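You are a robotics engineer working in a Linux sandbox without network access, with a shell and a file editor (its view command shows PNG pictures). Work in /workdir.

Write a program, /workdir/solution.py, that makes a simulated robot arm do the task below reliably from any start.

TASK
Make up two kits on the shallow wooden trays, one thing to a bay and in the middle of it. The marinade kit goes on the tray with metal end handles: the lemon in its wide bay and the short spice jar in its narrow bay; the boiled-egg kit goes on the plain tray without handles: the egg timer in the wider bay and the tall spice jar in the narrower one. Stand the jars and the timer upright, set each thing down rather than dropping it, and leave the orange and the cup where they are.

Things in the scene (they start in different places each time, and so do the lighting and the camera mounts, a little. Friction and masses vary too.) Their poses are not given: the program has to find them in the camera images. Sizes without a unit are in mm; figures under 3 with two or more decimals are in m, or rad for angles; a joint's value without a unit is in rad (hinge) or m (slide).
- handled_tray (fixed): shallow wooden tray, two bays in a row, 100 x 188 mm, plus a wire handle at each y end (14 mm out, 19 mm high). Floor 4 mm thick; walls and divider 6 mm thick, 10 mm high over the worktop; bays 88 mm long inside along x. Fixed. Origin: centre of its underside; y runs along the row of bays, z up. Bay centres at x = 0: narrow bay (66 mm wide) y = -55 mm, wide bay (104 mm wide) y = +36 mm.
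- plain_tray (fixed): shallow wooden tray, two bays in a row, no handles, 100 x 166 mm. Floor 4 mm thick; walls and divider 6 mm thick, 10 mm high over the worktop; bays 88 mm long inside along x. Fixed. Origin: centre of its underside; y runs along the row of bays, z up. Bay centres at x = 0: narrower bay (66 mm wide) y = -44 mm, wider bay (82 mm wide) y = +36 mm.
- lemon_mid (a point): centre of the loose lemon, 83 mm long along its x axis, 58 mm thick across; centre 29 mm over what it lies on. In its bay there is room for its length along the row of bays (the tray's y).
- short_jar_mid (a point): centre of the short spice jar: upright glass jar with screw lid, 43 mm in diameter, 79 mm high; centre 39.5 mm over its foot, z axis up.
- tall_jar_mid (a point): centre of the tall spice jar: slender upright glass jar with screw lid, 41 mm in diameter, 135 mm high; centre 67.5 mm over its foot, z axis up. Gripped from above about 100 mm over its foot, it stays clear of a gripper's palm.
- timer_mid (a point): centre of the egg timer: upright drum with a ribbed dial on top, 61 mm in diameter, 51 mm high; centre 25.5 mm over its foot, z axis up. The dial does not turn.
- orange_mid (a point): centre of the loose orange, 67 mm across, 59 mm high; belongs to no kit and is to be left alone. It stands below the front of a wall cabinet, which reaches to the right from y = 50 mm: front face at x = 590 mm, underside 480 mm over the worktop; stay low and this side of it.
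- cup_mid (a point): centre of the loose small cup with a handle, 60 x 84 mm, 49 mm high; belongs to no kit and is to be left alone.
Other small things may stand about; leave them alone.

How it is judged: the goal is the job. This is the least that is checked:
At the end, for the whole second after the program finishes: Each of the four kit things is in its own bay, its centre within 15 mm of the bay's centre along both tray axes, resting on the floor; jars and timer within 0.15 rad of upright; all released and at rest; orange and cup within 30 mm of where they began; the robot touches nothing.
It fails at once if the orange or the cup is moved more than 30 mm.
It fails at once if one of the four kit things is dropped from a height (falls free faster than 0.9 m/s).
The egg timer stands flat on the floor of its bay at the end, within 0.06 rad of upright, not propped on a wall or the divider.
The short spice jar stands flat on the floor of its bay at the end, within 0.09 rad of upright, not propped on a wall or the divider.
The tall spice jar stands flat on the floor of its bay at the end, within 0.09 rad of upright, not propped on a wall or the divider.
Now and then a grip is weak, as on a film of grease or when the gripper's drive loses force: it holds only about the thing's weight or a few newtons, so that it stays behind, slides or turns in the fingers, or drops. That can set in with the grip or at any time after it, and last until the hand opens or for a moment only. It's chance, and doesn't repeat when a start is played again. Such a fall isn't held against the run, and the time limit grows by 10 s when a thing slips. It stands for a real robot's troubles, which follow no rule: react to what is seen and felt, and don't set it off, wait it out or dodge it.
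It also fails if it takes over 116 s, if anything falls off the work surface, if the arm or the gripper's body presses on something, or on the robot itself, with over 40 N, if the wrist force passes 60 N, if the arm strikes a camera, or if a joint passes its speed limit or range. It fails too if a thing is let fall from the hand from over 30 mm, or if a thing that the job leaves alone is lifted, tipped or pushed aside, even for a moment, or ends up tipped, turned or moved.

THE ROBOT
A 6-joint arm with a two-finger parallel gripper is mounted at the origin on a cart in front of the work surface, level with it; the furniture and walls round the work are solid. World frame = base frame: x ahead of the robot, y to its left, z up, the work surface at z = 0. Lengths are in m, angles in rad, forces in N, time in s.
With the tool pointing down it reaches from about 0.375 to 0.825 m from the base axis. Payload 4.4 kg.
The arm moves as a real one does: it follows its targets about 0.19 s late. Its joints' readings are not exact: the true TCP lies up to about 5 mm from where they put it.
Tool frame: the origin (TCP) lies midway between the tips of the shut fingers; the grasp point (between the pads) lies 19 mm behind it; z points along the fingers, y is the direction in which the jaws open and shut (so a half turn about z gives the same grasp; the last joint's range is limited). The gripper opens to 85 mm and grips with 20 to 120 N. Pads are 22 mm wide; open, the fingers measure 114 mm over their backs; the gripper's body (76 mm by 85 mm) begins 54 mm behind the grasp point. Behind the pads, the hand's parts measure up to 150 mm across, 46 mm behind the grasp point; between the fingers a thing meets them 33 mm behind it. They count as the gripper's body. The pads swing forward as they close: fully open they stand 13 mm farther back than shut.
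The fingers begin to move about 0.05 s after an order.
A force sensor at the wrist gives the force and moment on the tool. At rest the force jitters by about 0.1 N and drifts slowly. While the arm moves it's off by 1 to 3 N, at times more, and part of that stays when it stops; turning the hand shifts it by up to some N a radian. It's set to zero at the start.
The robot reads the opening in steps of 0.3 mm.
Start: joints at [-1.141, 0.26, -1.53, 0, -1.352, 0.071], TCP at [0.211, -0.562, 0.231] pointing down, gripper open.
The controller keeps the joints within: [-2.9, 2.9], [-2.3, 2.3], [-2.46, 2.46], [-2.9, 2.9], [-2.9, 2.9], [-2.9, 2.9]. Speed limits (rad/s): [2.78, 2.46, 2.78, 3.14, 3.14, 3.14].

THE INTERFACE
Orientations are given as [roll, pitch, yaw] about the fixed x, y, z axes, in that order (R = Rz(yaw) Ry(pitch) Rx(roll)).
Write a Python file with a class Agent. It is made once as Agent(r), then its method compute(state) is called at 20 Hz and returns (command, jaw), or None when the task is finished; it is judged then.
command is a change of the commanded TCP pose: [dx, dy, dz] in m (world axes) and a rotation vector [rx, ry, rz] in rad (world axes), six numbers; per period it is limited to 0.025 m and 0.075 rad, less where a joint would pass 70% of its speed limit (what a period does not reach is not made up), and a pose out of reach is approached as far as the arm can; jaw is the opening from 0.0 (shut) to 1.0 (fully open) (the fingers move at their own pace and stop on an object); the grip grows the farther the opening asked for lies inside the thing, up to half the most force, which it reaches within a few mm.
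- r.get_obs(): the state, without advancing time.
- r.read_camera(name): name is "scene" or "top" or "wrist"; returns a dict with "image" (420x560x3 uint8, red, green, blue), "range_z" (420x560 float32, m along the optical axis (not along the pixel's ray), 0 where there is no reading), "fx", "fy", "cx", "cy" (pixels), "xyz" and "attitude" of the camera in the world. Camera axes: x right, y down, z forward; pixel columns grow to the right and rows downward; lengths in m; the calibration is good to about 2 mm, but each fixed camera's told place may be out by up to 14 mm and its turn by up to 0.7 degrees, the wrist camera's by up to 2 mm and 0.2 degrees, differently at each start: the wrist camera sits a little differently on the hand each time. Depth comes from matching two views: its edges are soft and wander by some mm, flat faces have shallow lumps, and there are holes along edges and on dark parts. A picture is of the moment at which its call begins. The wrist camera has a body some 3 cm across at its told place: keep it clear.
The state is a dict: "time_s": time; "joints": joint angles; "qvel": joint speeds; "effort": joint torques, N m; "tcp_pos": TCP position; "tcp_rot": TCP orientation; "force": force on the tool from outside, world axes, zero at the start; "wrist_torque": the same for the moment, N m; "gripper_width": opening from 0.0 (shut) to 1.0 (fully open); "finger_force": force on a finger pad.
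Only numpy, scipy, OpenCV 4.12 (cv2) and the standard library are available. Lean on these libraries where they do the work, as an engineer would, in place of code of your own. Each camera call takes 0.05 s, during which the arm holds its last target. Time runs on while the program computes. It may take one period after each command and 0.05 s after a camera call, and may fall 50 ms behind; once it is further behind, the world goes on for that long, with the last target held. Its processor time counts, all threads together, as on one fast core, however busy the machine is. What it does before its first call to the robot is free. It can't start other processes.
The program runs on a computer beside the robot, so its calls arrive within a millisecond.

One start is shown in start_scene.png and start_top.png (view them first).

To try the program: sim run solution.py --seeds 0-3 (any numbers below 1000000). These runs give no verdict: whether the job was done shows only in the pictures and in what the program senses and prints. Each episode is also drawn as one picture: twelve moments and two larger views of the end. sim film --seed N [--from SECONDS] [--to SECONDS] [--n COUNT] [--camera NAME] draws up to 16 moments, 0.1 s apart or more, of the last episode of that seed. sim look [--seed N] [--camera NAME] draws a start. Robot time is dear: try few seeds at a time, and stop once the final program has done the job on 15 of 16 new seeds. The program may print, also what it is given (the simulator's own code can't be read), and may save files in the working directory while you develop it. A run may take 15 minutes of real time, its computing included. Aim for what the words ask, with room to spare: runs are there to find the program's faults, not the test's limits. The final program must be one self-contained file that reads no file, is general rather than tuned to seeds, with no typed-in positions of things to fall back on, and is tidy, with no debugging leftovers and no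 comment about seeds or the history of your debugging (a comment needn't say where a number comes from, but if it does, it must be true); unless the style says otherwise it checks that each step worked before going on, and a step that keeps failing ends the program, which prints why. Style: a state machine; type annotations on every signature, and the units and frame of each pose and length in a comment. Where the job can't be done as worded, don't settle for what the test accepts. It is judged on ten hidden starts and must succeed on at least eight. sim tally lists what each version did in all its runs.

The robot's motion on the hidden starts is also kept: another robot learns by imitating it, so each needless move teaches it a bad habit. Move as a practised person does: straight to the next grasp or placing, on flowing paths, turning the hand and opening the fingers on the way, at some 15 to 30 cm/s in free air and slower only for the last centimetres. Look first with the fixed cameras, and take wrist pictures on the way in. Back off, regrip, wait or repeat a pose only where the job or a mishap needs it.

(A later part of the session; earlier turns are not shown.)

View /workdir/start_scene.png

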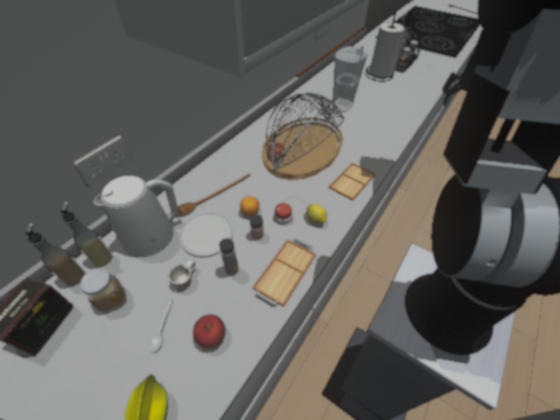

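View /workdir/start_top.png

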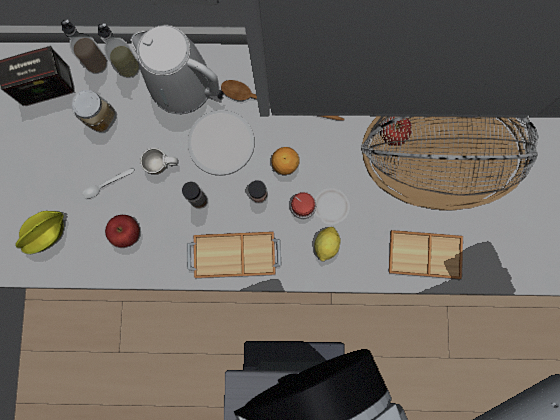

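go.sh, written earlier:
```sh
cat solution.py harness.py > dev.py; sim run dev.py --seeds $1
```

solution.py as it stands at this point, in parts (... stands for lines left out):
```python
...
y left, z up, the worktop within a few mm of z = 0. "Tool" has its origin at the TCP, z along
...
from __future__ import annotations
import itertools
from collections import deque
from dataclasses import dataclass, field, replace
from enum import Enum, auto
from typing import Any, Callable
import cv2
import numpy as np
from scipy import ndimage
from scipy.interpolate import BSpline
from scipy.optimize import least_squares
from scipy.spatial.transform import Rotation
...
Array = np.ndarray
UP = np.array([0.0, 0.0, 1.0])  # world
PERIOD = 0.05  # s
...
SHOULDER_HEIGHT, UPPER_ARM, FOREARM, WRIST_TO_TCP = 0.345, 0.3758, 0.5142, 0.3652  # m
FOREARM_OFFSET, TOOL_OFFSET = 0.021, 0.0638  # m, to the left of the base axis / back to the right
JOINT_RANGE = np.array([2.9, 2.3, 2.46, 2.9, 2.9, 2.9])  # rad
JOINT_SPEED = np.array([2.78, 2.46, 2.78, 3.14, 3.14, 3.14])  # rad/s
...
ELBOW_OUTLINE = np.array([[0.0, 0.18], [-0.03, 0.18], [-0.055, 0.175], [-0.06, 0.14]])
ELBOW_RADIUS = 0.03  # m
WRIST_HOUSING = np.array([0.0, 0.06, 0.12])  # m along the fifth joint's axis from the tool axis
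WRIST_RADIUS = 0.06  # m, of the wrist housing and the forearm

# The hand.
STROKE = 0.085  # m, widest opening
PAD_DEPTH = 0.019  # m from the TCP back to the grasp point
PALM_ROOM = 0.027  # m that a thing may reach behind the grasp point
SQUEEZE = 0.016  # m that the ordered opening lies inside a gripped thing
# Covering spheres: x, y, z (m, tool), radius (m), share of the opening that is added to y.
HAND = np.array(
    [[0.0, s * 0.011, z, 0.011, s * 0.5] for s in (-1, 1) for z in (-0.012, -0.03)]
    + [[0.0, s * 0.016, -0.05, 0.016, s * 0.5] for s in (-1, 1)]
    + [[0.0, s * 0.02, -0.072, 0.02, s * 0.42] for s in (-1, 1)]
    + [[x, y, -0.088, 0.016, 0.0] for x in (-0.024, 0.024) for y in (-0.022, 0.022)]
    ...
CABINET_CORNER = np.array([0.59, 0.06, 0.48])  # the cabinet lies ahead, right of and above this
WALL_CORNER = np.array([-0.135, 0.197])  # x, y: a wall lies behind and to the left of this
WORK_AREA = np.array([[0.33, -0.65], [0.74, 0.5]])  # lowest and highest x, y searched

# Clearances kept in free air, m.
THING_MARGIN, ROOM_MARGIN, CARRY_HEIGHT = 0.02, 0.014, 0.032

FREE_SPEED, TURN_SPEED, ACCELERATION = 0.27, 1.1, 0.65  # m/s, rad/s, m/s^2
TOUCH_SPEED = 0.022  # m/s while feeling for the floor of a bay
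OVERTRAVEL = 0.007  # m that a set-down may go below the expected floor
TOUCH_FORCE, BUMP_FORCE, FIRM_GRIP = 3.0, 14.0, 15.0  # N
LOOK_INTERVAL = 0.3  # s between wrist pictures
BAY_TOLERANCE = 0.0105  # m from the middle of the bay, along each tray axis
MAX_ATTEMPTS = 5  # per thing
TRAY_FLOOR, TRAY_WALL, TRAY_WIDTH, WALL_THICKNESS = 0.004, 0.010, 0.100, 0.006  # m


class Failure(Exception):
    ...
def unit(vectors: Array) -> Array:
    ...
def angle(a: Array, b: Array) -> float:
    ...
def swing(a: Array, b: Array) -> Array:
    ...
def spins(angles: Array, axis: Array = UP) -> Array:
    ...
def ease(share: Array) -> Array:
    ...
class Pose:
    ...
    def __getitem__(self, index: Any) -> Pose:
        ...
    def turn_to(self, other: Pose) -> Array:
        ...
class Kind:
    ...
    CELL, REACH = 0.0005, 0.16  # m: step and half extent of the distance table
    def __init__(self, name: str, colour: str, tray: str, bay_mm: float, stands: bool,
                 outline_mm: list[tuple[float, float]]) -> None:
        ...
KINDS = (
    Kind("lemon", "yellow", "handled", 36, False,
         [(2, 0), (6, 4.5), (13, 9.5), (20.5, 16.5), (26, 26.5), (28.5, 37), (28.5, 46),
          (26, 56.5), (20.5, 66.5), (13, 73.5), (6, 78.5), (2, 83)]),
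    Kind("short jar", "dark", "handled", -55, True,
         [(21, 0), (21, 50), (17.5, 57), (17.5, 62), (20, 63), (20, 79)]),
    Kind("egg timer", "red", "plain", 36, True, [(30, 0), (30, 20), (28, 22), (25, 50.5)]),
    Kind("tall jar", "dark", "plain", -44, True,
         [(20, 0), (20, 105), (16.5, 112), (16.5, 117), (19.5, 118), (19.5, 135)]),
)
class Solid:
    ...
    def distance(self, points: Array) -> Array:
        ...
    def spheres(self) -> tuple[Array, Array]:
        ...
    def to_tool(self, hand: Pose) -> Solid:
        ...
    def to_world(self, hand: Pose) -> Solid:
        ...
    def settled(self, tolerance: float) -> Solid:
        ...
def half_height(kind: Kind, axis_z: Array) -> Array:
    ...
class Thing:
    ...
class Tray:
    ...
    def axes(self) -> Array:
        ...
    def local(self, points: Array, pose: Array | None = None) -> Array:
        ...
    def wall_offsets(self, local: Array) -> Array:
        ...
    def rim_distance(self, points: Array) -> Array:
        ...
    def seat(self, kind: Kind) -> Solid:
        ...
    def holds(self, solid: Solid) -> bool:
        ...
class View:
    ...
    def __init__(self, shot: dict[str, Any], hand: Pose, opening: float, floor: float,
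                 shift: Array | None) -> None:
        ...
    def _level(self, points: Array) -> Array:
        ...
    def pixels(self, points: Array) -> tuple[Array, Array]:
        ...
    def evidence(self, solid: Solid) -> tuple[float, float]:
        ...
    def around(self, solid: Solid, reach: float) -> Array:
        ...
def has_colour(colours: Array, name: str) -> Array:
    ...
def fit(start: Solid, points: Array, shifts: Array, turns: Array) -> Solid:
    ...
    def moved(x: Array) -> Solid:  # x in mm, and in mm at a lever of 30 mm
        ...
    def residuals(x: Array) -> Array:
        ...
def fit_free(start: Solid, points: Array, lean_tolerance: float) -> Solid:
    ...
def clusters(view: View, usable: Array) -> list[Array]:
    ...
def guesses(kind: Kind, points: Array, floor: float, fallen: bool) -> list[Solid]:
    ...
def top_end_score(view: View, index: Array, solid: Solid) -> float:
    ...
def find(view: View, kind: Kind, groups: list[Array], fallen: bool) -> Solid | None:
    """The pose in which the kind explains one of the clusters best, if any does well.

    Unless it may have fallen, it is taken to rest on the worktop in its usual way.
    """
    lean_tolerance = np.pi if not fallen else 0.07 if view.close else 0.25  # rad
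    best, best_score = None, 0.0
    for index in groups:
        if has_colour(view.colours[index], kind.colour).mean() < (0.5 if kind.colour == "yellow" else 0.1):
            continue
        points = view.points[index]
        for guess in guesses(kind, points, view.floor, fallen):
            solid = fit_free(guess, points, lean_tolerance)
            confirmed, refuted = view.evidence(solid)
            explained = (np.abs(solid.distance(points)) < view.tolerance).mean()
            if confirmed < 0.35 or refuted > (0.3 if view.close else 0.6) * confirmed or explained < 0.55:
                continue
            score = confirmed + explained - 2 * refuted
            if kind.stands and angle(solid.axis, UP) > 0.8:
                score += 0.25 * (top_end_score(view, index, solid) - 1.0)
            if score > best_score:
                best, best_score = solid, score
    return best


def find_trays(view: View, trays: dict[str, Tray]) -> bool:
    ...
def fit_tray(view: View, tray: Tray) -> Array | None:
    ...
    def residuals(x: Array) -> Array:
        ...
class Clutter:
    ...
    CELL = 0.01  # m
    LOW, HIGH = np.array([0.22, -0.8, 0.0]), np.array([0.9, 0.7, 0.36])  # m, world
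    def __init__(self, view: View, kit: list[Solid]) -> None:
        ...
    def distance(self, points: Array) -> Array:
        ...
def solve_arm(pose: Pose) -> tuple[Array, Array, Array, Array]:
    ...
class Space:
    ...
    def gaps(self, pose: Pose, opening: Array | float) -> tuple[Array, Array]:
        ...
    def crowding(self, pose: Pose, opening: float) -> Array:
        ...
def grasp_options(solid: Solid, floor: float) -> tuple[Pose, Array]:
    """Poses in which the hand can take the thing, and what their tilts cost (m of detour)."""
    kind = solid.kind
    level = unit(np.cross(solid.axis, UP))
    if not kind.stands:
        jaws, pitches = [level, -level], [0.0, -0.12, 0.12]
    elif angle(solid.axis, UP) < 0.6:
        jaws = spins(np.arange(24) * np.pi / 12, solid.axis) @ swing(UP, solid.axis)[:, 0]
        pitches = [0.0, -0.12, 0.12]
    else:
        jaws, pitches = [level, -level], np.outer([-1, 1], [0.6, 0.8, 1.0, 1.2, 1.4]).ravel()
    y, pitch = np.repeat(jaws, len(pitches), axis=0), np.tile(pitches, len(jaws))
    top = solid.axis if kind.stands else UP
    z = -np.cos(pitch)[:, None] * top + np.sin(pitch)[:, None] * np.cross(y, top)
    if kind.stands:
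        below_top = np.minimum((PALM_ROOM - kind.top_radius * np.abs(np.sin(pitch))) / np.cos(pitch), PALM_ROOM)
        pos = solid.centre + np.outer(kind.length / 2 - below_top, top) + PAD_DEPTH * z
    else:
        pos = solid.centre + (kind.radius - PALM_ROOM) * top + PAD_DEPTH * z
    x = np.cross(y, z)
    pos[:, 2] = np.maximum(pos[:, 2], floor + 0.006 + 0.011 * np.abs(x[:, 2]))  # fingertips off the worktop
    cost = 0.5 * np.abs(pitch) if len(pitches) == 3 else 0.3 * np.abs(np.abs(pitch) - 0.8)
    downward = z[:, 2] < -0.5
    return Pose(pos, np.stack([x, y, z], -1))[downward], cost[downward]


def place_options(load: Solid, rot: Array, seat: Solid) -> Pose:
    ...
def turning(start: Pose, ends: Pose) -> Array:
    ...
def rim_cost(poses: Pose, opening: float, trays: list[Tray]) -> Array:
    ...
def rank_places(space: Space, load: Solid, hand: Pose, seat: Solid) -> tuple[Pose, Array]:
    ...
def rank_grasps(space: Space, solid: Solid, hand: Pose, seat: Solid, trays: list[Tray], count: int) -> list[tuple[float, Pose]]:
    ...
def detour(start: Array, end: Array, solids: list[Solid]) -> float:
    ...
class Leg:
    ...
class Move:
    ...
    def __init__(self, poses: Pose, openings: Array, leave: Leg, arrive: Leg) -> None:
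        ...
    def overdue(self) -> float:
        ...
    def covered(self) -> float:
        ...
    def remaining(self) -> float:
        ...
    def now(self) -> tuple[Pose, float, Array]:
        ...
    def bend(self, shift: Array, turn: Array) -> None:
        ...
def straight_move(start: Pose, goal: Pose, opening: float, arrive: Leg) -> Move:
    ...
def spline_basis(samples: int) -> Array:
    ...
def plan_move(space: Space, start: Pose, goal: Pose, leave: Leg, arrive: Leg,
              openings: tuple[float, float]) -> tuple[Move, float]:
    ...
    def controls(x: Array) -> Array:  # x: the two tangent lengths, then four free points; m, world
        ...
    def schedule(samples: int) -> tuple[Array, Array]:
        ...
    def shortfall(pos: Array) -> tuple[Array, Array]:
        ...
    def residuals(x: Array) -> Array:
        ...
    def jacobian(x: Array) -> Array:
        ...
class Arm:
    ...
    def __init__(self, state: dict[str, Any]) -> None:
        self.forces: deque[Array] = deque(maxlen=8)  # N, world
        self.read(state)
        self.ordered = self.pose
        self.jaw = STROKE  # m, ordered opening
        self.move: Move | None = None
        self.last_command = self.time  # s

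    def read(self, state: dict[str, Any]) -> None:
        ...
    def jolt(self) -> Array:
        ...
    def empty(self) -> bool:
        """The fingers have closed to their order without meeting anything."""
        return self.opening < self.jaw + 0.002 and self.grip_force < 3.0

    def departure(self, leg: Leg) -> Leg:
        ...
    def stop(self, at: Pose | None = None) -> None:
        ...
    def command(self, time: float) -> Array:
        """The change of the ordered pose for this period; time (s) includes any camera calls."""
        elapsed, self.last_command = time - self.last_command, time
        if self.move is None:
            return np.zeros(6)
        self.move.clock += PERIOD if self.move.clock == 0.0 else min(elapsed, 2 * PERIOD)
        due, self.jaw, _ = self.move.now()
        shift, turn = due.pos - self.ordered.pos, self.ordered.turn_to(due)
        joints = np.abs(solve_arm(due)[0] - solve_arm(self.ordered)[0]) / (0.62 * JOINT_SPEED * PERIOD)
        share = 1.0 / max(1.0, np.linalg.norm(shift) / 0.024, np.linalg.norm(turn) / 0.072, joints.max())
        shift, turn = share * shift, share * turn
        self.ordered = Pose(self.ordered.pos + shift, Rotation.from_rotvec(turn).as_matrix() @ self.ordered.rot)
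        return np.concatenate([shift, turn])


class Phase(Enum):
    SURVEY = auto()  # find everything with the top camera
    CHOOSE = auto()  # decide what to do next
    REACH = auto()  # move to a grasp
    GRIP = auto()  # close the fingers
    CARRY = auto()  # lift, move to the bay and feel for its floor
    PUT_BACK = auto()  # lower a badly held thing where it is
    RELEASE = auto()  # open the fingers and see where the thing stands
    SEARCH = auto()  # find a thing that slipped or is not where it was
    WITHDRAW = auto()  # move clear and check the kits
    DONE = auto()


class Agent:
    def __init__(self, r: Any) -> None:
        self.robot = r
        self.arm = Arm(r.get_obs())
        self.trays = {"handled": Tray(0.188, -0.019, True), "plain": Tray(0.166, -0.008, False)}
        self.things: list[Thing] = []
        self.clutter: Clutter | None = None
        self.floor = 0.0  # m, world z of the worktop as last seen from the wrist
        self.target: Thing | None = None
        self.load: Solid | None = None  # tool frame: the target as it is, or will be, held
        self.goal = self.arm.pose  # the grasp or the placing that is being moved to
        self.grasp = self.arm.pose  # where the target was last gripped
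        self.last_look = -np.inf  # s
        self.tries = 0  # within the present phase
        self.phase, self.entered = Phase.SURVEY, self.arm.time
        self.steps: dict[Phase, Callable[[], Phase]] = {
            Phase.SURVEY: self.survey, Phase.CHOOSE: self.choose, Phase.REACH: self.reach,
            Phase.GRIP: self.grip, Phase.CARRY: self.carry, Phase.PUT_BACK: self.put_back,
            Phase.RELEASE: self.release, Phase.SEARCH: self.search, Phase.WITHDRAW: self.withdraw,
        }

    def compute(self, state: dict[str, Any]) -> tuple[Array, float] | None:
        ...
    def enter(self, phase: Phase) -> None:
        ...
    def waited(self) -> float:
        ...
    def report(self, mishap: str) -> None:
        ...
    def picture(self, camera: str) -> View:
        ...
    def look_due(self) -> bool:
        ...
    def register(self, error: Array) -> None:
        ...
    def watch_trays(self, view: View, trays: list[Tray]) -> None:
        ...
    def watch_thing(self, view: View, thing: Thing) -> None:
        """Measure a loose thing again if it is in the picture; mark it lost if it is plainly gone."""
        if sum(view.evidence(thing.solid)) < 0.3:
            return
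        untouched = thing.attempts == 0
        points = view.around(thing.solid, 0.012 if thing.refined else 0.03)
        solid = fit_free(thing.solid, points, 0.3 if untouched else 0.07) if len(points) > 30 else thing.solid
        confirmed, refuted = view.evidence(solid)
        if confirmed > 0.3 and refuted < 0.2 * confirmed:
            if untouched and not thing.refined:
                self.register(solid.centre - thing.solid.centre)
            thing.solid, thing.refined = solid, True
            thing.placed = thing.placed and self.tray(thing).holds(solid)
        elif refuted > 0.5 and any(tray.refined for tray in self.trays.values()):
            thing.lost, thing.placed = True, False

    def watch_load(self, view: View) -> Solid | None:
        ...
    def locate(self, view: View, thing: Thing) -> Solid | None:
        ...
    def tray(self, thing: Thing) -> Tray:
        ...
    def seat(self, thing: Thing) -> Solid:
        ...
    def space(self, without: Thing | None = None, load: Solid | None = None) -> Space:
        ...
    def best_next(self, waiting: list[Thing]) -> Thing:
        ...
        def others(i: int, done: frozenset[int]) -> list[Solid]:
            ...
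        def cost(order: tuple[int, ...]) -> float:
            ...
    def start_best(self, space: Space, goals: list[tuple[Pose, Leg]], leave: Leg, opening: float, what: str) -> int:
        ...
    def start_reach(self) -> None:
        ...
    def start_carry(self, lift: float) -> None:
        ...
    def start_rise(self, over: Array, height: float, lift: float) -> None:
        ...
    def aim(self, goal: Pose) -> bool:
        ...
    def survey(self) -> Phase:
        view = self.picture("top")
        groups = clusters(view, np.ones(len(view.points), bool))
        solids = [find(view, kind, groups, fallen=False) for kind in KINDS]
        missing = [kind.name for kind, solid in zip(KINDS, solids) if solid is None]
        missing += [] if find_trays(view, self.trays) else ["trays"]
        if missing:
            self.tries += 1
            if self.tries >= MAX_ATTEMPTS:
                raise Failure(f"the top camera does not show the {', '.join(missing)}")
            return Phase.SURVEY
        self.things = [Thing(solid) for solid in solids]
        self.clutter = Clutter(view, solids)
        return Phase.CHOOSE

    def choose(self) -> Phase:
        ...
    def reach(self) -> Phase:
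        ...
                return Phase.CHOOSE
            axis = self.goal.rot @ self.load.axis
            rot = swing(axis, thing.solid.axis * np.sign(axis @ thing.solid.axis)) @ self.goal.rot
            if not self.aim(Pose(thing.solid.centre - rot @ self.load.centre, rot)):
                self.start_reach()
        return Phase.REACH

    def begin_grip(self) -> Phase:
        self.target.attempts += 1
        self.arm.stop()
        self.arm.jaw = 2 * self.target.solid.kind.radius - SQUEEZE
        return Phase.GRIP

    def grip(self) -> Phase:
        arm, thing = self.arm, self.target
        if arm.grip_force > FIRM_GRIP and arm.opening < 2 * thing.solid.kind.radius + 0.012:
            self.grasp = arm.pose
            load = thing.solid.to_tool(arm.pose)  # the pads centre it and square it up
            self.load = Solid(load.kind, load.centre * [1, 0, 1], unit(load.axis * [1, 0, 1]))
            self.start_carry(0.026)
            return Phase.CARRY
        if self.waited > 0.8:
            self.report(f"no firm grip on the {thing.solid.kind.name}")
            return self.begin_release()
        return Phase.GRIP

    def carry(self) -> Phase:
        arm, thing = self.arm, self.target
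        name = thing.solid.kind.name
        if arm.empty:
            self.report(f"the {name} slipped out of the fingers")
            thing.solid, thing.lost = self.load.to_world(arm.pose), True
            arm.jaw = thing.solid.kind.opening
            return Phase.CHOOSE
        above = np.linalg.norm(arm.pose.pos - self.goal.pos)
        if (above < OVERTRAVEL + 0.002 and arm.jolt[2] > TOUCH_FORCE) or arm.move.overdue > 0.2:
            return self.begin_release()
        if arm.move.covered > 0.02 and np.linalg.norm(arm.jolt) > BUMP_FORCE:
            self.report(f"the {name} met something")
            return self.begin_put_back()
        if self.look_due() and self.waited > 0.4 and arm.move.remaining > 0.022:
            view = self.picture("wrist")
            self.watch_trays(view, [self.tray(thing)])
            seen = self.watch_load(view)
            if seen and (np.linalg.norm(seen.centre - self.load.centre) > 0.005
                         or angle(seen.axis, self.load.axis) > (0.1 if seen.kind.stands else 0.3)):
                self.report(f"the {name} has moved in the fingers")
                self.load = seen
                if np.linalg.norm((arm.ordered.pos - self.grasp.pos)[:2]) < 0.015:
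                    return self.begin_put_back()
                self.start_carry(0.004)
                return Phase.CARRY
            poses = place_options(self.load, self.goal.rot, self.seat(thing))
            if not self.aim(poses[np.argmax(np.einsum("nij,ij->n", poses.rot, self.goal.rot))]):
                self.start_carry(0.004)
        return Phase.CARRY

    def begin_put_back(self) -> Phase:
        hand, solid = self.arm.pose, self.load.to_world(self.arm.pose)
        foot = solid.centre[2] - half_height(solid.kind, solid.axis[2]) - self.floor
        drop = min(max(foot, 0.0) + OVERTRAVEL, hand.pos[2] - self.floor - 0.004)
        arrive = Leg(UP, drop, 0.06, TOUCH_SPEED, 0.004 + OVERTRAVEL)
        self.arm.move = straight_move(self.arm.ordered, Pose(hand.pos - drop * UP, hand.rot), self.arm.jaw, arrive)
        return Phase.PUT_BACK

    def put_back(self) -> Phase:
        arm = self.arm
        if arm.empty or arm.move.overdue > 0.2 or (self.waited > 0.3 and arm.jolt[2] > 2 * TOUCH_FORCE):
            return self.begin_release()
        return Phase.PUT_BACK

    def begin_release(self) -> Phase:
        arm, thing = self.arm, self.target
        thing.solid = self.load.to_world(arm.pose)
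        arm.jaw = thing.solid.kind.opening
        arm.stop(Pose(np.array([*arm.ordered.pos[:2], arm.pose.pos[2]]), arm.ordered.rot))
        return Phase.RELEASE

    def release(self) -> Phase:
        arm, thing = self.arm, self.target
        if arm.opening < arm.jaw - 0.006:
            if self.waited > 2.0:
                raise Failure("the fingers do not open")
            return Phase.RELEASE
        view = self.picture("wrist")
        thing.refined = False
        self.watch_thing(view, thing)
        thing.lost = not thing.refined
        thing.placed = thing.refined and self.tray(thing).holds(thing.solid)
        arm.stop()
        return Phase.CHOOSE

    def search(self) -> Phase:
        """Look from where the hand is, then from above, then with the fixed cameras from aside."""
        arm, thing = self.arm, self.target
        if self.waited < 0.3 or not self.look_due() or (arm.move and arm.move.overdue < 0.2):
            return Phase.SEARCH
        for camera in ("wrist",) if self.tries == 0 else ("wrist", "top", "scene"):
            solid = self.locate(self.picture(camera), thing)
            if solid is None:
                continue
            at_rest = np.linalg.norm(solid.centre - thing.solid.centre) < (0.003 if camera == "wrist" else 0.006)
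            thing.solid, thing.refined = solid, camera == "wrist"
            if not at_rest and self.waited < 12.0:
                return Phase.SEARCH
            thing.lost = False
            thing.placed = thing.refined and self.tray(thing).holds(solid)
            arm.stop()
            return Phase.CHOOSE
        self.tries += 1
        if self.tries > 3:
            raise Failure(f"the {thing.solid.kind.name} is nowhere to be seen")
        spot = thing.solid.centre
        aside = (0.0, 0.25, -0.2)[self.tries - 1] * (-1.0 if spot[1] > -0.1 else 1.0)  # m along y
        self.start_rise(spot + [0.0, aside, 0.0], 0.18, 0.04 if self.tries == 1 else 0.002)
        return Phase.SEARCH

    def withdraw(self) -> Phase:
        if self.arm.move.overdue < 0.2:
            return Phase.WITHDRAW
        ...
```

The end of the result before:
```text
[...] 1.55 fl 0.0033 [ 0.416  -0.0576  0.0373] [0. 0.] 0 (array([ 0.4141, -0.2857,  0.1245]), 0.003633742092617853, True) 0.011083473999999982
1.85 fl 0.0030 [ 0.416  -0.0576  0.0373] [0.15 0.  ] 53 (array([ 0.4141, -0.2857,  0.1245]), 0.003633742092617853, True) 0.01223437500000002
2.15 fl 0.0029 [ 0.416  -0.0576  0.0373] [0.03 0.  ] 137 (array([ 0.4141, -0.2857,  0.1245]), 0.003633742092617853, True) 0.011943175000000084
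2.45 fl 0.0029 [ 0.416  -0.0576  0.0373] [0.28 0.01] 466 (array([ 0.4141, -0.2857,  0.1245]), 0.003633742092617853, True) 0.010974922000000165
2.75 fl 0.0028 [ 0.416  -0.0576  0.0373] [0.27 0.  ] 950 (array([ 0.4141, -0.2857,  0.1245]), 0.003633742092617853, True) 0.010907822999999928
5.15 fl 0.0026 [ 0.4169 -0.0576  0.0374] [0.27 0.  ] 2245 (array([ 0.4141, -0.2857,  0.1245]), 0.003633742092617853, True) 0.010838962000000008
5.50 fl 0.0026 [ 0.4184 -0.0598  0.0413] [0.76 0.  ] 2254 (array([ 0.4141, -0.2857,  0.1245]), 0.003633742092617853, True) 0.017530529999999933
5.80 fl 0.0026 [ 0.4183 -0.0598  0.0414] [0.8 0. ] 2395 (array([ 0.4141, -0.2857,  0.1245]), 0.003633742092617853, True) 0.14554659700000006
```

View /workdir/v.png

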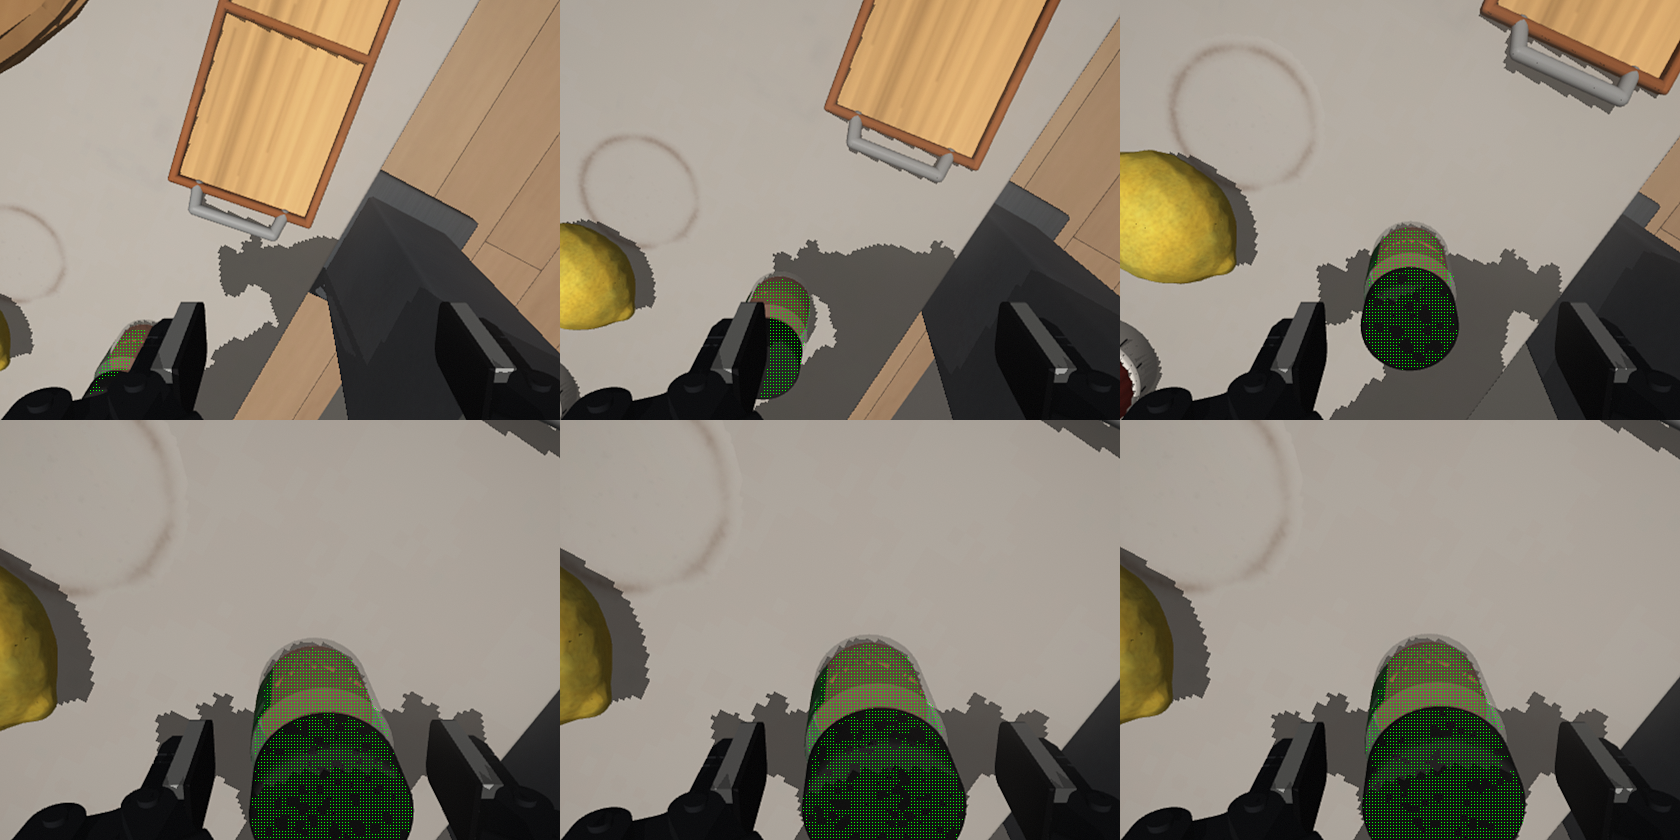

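```bash
cd /workdir; cat > ed.py <<'E'
s=open('/workdir/solution.py').read()
def rep(a,b):
    global s
    assert s.count(a)==1,(s.count(a),a)
    s=s.replace(a,b)
def between(a,b,new):
    global s
    assert s.count(a)==1,a
    i=s.index(a);j=s.index(b,i) if b else len(s)
    s=s[:i]+new+s[j:]
def save(): open('/workdir/solution.py','w').write(s)
E
python3 - <<'E'
from ed import *
rep("PALM_ROOM = 0.027","PALM_ROOM = 0.024")
rep("SQUEEZE = 0.016  # m that the ordered opening lies inside a gripped thing","SQUEEZE = 0.012  # m that the ordered opening lies inside a firmly gripped thing")
rep("floor + 0.006 + 0.011","floor + 0.007 + 0.011")
rep("TOUCH_SPEED = 0.022","TOUCH_SPEED = 0.016")
rep("OVERTRAVEL = 0.007","OVERTRAVEL = 0.006")
rep("TOUCH_FORCE, BUMP_FORCE, FIRM_GRIP = 3.0, 14.0, 15.0  # N","""TOUCH_FORCE, BUMP_FORCE = 3.5, 12.0  # N at the wrist
# The arm is stiff, so a thing that meets the floor must be able to slide in the fingers.
LIGHT_GRIP = 12.0  # N on a pad while setting down
PAD_STIFFNESS = 55000.0  # N/m: about the most that the grip changes with the ordered opening""")
rep('''        self.move: Move | None = None
        self.last_command''','''        self.holding = False  # the opening then follows the grip, not the move
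        self.eased_at = -np.inf  # s, when the grip was last adjusted towards LIGHT_GRIP
        self.move: Move | None = None
        self.last_command''')
rep('''        return self.opening < self.jaw + 0.002 and self.grip_force < 3.0
''','''        return self.opening < self.jaw + 0.002 and self.grip_force < 1.0

    def ease_grip(self) -> None:
        """Go one step towards the light grip, once the previous step has had its effect."""
        if self.time - self.eased_at < 1.9 * PERIOD:
            return
        self.eased_at = self.time
        if self.jaw < self.opening - 0.003:
            self.jaw = self.opening + 0.0002 if self.grip_force > 2 * LIGHT_GRIP else self.jaw
        elif abs(self.grip_force - LIGHT_GRIP) > 0.4 * LIGHT_GRIP:
            self.jaw += (self.grip_force - LIGHT_GRIP) / PAD_STIFFNESS
''')
rep('''        due, self.jaw, _ = self.move.now()
''','''        due, opening, _ = self.move.now()
        self.jaw = self.jaw if self.holding else opening
''')
rep('''    CARRY = auto()  # lift, move to the bay and feel for its floor
    PUT_BACK = auto()  # lower a badly held thing where it is
''','''    LIFT = auto()  # raise the thing, tighten the grip and see that it comes along
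    CARRY = auto()  # move it to its bay
    SET_DOWN = auto()  # ease the grip and feel for the floor
''')
rep('''            Phase.GRIP: self.grip, Phase.CARRY: self.carry, Phase.PUT_BACK: self.put_back,
            Phase.RELEASE: self.release, Phase.SEARCH: self.search, Phase.WITHDRAW: self.withdraw,
''','''            Phase.GRIP: self.grip, Phase.LIFT: self.lift, Phase.CARRY: self.carry,
            Phase.SET_DOWN: self.set_down, Phase.RELEASE: self.release, Phase.SEARCH: self.search,
            Phase.WITHDRAW: self.withdraw,
''')
between('''        if sum(view.evidence(thing.solid)) < 0.3:''','''        confirmed, refuted = view.evidence(solid)
        if confirmed > 0.3 and''','''        untouched = thing.attempts == 0
        points = view.around(thing.solid, 0.012 if thing.refined else 0.03)
        solid = fit_free(thing.solid, points, 0.3 if untouched else 0.07) if len(points) > 100 else thing.solid
''')
rep('''        self.things = [Thing(solid) for solid in solids]
''','''        self.things = [Thing(replace(solid, centre=np.array([*solid.centre[:2], solid.kind.rest_height])))
                       for solid in solids]
''')
between("    def begin_grip(self)","    def release(self)",'''    def begin_grip(self) -> Phase:
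        self.target.attempts += 1
        self.arm.stop()
        self.arm.jaw, self.arm.holding = 2 * self.target.solid.kind.radius + 0.002, True
        return Phase.GRIP

    def grip(self) -> Phase:
        """Close gently at the last, since the pads swing forward and press the thing down."""
        arm, thing = self.arm, self.target
        width = 2 * thing.solid.kind.radius
        if arm.grip_force > 5.0 and abs(arm.opening - width) < 0.012 and arm.opening < arm.jaw + 0.003:
            self.grasp = arm.pose
            load = thing.solid.to_tool(arm.pose)  # the pads centre it and square it up
            self.load = Solid(load.kind, load.centre * [1, 0, 1], unit(load.axis * [1, 0, 1]))
            self.start_carry(0.026)
            return Phase.LIFT
        if arm.jaw < width - 0.012 or self.waited > 1.8:
            self.report(f"no grip on the {thing.solid.kind.name}")
            return self.begin_release()
        if arm.opening < arm.jaw + 0.003 or (self.waited > 0.5 and arm.grip_force < 2 * LIGHT_GRIP):
            arm.jaw -= 0.0006
        elif arm.grip_force > 2 * LIGHT_GRIP:
            arm.jaw = arm.opening - 0.0005
        return Phase.GRIP

    def lift(self) -> Phase:
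        arm = self.arm
        risen = arm.pose.pos[2] - self.grasp.pos[2]  # m
        if risen > 0.001 and arm.jaw > arm.opening - 0.003 and arm.grip_force > 1.0:
            arm.jaw = arm.opening - SQUEEZE
        if risen < 0.008 and self.waited < 1.0:
            return Phase.LIFT
        if arm.empty:
            return self.lose_load()
        if self.load_moved(self.picture("wrist")) or arm.grip_force < LIGHT_GRIP:
            self.report(f"the grip on the {self.load.kind.name} does not hold")
            return self.begin_put_back()
        return Phase.CARRY

    def carry(self) -> Phase:
        arm, thing = self.arm, self.target
        if arm.empty:
            return self.lose_load()
        if np.linalg.norm(arm.pose.pos - self.goal.pos) < 0.026 or arm.move.overdue > 0.0:
            return Phase.SET_DOWN
        if self.waited > 0.3 and np.linalg.norm(arm.jolt) > BUMP_FORCE:
            self.report(f"the {self.load.kind.name} met something")
            return self.begin_put_back()
        if self.look_due() and arm.move.remaining > 0.022:
            view = self.picture("wrist")
            self.watch_trays(view, [self.tray(thing)])
            if self.load_moved(view):
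                self.report(f"the {self.load.kind.name} has moved in the fingers")
                self.start_carry(0.004)
                return Phase.CARRY
            poses = place_options(self.load, self.goal.rot, self.seat(thing))
            if not self.aim(poses[np.argmax(np.einsum("nij,ij->n", poses.rot, self.goal.rot))]):
                self.start_carry(0.004)
        return Phase.CARRY

    def load_moved(self, view: View) -> bool:
        """Whether the thing has slid or turned in the fingers; if so, note how it is held now."""
        seen = self.watch_load(view)
        if seen is None or (np.linalg.norm(seen.centre - self.load.centre) < 0.005
                            and angle(seen.axis, self.load.axis) < (0.1 if seen.kind.stands else 0.3)):
            return False
        self.load = seen
        return True

    def lose_load(self) -> Phase:
        arm, thing = self.arm, self.target
        self.report(f"the {self.load.kind.name} slipped out of the fingers")
        thing.solid, thing.lost = self.load.to_world(arm.pose), True
        arm.jaw, arm.holding = self.load.kind.opening, False
        return Phase.CHOOSE

    def begin_put_back(self) -> Phase:
        """Lower a badly held thing where it is."""
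        hand, solid = self.arm.pose, self.load.to_world(self.arm.pose)
        foot = solid.centre[2] - half_height(solid.kind, solid.axis[2]) - self.floor
        drop = min(max(foot, 0.0), hand.pos[2] - self.floor - OVERTRAVEL - 0.002)
        self.goal = Pose(hand.pos - drop * UP, hand.rot)
        arrive = Leg(UP, drop + OVERTRAVEL, 0.06, TOUCH_SPEED, 0.004 + OVERTRAVEL)
        self.arm.move = straight_move(self.arm.ordered, Pose(self.goal.pos - OVERTRAVEL * UP, hand.rot), self.arm.jaw, arrive)
        return Phase.SET_DOWN

    def set_down(self) -> Phase:
        arm = self.arm
        above = arm.pose.pos[2] - self.goal.pos[2]  # m
        if arm.empty and arm.jaw < 2 * self.load.kind.radius - 0.008:
            return self.lose_load()
        if above < 0.026:
            arm.ease_grip()
            if arm.jolt[2] > (TOUCH_FORCE if above < 0.008 else 2 * TOUCH_FORCE) or arm.move.overdue > 0.25:
                return self.begin_release()
        if arm.grip_force > 2 * LIGHT_GRIP and arm.move.remaining < OVERTRAVEL + 0.002 and self.waited < 3.0:
            arm.move.clock -= PERIOD
        return Phase.SET_DOWN

    def begin_release(self) -> Phase:
        arm, thing = self.arm, self.target
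        if self.phase is Phase.SET_DOWN:
            thing.solid = self.load.to_world(arm.pose)
        arm.jaw, arm.holding = thing.solid.kind.opening, False
        arm.stop(Pose(np.array([*arm.ordered.pos[:2], arm.pose.pos[2] + 0.001]), arm.ordered.rot))
        return Phase.RELEASE

''')
save()
E
sh go.sh 0-1
```

```text
seed 0: stopped at 20.10 s: the program stopped with an error, or used up its computing time (20.1 s, 0.4 s of it while the program computed)
  peaks (forces smoothed over 0.04 s; joint_speed as a share of its limit): {'wrist_N': 22.06, 'joint_speed': 0.28}
  printed:
    Traceback (most recent call last):
      File "/workdir/dev.py", line 1408, in compute
        s.rec.pics=[]; _pk.dump(d,s.f); s.f.flush()
                       ~~~~~~~~^^^^^^^
    OSError: [Errno 27] File too large
    /workdir/logs/1799222521885763557.pkl
    0.00 REACH tall jar c=[ 0.5285 -0.0111  0.0675] ax=[0. 0. 1.] tcp=[ 0.2106 -0.5615  0.2307] yaw=[-3.14  0.   -1.21] w=0.0851 ff=0
    3.53 GRIP tall jar c=[ 0.517  -0.0159  0.0702] ax=[0. 0. 1.] tcp=[ 0.5159 -0.0162  0.0976] yaw=[ 3.14  0.   -1.05] w=0.0720 ff=0
    3.98 LIFT tall jar c=[ 0.517  -0.0159  0.0702] ax=[0. 0. 1.] tcp=[ 0.5177 -0.0161  0.0957] yaw=[-3.14 -0.   -1.05] w=0.0406 ff=15
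    4.43 CARRY tall jar c=[ 0.517  -0.0159  0.0702] ax=[0. 0. 1.] tcp=[ 0.5115 -0.0168  0.1055] yaw=[ 3.13  0.   -1.05] w=0.0397 ff=60
    5.98 SET_DOWN tall jar c=[ 0.517  -0.0159  0.0702] ax=[0. 0. 1.] tcp=[ 0.436  -0.3059  0.1231] yaw=[-3.14 -0.   -1.05] w=0.0397 ff=60
    6.68 RELEASE tall jar c=[ 0.4359 -0.3103  0.0742] ax=[-0.  0.  1.] tcp=[ 0.4361 -0.3107  0.0997] yaw=[-3.14 -0.   -1.05] w=0.0406 ff=8
         -> tall jar err [ 0.3428 -1.4422 -0.4824] axis [0. 0. 1.] True False
    6.93 REACH lemon c=[ 0.4411 -0.0656  0.0285] ax=[0.95 0.32 0.  ] tcp=[ 0.436  -0.3106  0.0977] yaw=[-3.14 -0.   -1.05] w=0.0681 ff=0
    9.44 GRIP lemon c=[ 0.4415 -0.0606  0.0326] ax=[0.96 0.27 0.  ] tcp=[ 0.4386 -0.0621  0.0162] yaw=[-3.14  0.01  0.27] w=0.0851 ff=0
    9.94 LIFT lemon c=[ 0.4415 -0.0606  0.0326] ax=[0.96 0.27 0.  ] tcp=[ 0.4419 -0.0609  0.0194] yaw=[ 3.14 -0.    0.27] w=0.0567 ff=5
    10.34 CARRY lemon c=[ 0.4415 -0.0606  0.0326] ax=[0.96 0.27 0.  ] tcp=[ 0.439  -0.0608  0.0284] yaw=[-3.14  0.    0.27] w=0.0540 ff=63
    11.94 SET_DOWN lemon c=[ 0.4415 -0.0606  0.0326] ax=[0.96 0.27 0.  ] tcp=[0.4277 0.1661 0.045 ] yaw=[ 3.14 -0.    1.42] w=0.0540 ff=63
    12.69 RELEASE lemon c=[0.4302 0.1708 0.0366] ax=[0.15 0.99 0.  ] tcp=[0.4303 0.1712 0.0234] yaw=[ 3.14 -0.01  1.43] w=0.0561 ff=16
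         -> lemon err [3.7266 1.487  0.7672] axis [0.1238 0.9923 0.    ] True False
    12.94 REACH short jar c=[0.5483 0.0898 0.0395] ax=[0. 0. 1.] tcp=[0.4299 0.1712 0.0217] yaw=[ 3.14 -0.01  1.43] w=0.0821 ff=0
    13.1 s: the hand met something on its way to the short jar.
    13.10 SEARCH short jar c=[0.5483 0.0898 0.0395] ax=[0. 0. 1.] tcp=[0.4282 0.1704 0.0224] yaw=[-3.14 -0.    1.43] w=0.0851 ff=0
    15.30 REACH short jar c=[0.5489 0.0914 0.0424] ax=[0. 0. 1.] tcp=[0.5076 0.0907 0.1824] yaw=[-3.14 -0.    1.43] w=0.0851 ff=0
    17.20 GRIP short jar c=[0.5489 0.0915 0.0422] ax=[0. 0. 1.] tcp=[0.5461 0.0918 0.0396] yaw=[-3.14  0.    1.31] w=0.0741 ff=0
    17.60 LIFT short jar c=[0.5489 0.0915 0.0422] ax=[0. 0. 1.] tcp=[0.5497 0.0913 0.0408] yaw=[ 3.14 -0.    1.31] w=0.0430 ff=9
    18.05 CARRY short jar c=[0.5489 0.0915 0.0422] ax=[0. 0. 1.] tcp=[0.5484 0.091  0.0525] yaw=[-3.14  0.    1.31] w=0.0418 ff=60
    19.05 SET_DOWN short jar c=[0.5489 0.0915 0.0422] ax=[0. 0. 1.] tcp=[0.4236 0.0799 0.0678] yaw=[ 3.13 -0.01  1.31] w=0.0418 ff=60
    19.50 RELEASE short jar c=[0.4146 0.0798 0.0456] ax=[0.01 0.   1.  ] tcp=[0.4146 0.0798 0.0442] yaw=[-3.14  0.    1.31] w=0.0430 ff=10
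         -> short jar err [-1.5136 -1.3607 -0.8995] axis [0. 0. 1.] True False
    19.75 REACH egg timer c=[0.5415 0.22   0.0253] ax=[0. 0. 1.] tcp=[0.4158 0.0803 0.0446] yaw=[-3.14 -0.    1.31] w=0.0702 ff=0
seed 1: stopped at 20.59 s: the program stopped with an error, or used up its computing time (20.59 s, 0.44 s of it while the program computed)
  peaks (forces smoothed over 0.04 s; joint_speed as a share of its limit): {'wrist_N': 32.71, 'joint_speed': 0.28}
  printed:
    Traceback (most recent call last):
      File "/workdir/dev.py", line 1408, in compute
        s.rec.pics=[]; _pk.dump(d,s.f); s.f.flush()
                       ~~~~~~~~^^^^^^^
    OSError: [Errno 27] File too large
    /workdir/logs/1799222521931242434.pkl
    0.00 REACH short jar c=[ 0.4159 -0.0493  0.0395] ax=[0. 0. 1.] tcp=[ 0.2106 -0.5615  0.2307] yaw=[ 3.14  0.   -1.21] w=0.0851 ff=0
    3.25 GRIP short jar c=[ 0.4186 -0.0592  0.0416] ax=[0. 0. 1.] tcp=[ 0.4183 -0.0592  0.0416] yaw=[-3.14 -0.   -1.05] w=0.0741 ff=0
    3.70 LIFT short jar c=[ 0.4186 -0.0592  0.0416] ax=[0. 0. 1.] tcp=[ 0.4191 -0.0592  0.0394] yaw=[-3.14 -0.   -1.05] w=0.0424 ff=14
    4.15 CARRY short jar c=[ 0.4186 -0.0592  0.0416] ax=[0. 0. 1.] tcp=[ 0.4133 -0.0592  0.0499] yaw=[ 3.13  0.   -1.05] w=0.0418 ff=61
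    5.60 SET_DOWN short jar c=[ 0.4186 -0.0592  0.0416] ax=[0. 0. 1.] tcp=[ 0.4213 -0.333   0.0649] yaw=[ 3.14  0.   -1.05] w=0.0418 ff=61
    5.95 RELEASE short jar c=[ 0.4228 -0.338   0.0501] ax=[0. 0. 1.] tcp=[ 0.4229 -0.3383  0.048 ] yaw=[ 3.14 -0.   -1.04] w=0.0427 ff=2
         -> short jar err [-0.6315  2.0009 -0.6136] axis [0. 0. 1.] True False
    6.20 REACH lemon c=[ 0.5363 -0.0301  0.0285] ax=[ 0.92 -0.39  0.  ] tcp=[ 0.4234 -0.3397  0.0482] yaw=[ 3.14 -0.   -1.05] w=0.0702 ff=0
    8.68 GRIP lemon c=[ 0.5383 -0.0269  0.0327] ax=[ 0.99 -0.15  0.  ] tcp=[ 0.5368 -0.0285  0.0205] yaw=[ 3.14  0.   -0.16] w=0.0851 ff=0
    9.22 LIFT lemon c=[ 0.5383 -0.0269  0.0327] ax=[ 0.99 -0.15  0.  ] tcp=[ 0.5383 -0.0274  0.0187] yaw=[ 3.14 -0.   -0.15] w=0.0561 ff=8
    9.68 CARRY lemon c=[ 0.5383 -0.0269  0.0327] ax=[ 0.99 -0.15  0.  ] tcp=[ 0.5365 -0.0274  0.0304] yaw=[ 3.14  0.01 -0.15] w=0.0537 ff=63
    11.43 SET_DOWN lemon c=[ 0.5383 -0.0269  0.0327] ax=[ 0.99 -0.15  0.  ] tcp=[ 0.4178 -0.2476  0.0441] yaw=[-3.13 -0.01 -1.44] w=0.0537 ff=63
    11.68 RELEASE lemon c=[ 0.4101 -0.2461  0.0365] ax=[ 0.14 -0.99 -0.01] tcp=[ 0.41   -0.2462  0.0225] yaw=[ 3.14  0.   -1.44] w=0.0549 ff=33
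         -> lemon err [-1.3768  1.801   0.3179] axis [ 0.0954 -0.9954 -0.    ] True False
    11.93 REACH egg timer c=[0.5427 0.0909 0.0253] ax=[0. 0. 1.] tcp=[ 0.4106 -0.247   0.0218] yaw=[ 3.14  0.   -1.44] w=0.0812 ff=0
    12.1 s: the hand met something on its way to the egg timer.
    12.07 SEARCH egg timer c=[0.5427 0.0909 0.0253] ax=[0. 0. 1.] tcp=[ 0.4104 -0.2478  0.0219] yaw=[ 3.14  0.   -1.44] w=0.0851 ff=0
    14.82 REACH egg timer c=[0.5447 0.0915 0.0272] ax=[0. 0. 1.] tcp=[0.5224 0.0885 0.1832] yaw=[-3.14 -0.   -1.44] w=0.0851 ff=0
    16.54 GRIP egg timer c=[0.5446 0.0916 0.0269] ax=[0. 0. 1.] tcp=[0.545  0.0921 0.0139] yaw=[-3.14 -0.   -1.31] w=0.0851 ff=0
    17.14 LIFT egg timer c=[0.5446 0.0916 0.0269] ax=[0. 0. 1.] tcp=[0.5444 0.0911 0.0103] yaw=[ 3.14 -0.   -1.31] w=0.0585 ff=6
    17.59 CARRY egg timer c=[0.5446 0.0916 0.0269] ax=[0. 0. 1.] tcp=[0.5417 0.0904 0.0212] yaw=[ 3.13 -0.   -1.31] w=0.0558 ff=64
    18.59 SET_DOWN egg timer c=[0.5446 0.0916 0.0269] ax=[0. 0. 1.] tcp=[0.4267 0.1907 0.0396] yaw=[-3.14 -0.   -1.3 ] w=0.0558 ff=64
    19.69 RELEASE egg timer c=[0.4243 0.1943 0.0307] ax=[-0.01 -0.    1.  ] tcp=[0.4245 0.1939 0.0141] yaw=[-3.14 -0.   -1.31] w=0.0579 ff=17
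         -> egg timer err [ 1.8268  1.152  -1.9791] axis [0. 0. 1.] True False
    19.94 REACH tall jar c=[0.5467 0.216  0.0675] ax=[0. 0. 1.] tcp=[0.4238 0.1935 0.0127] yaw=[-3.14 -0.   -1.31] w=0.0836 ff=0
seed 0 drawn, picture: /workdir/pics/film_19_0.png
seed 1 drawn, picture: /workdir/pics/film_19_1.png
2 run
```

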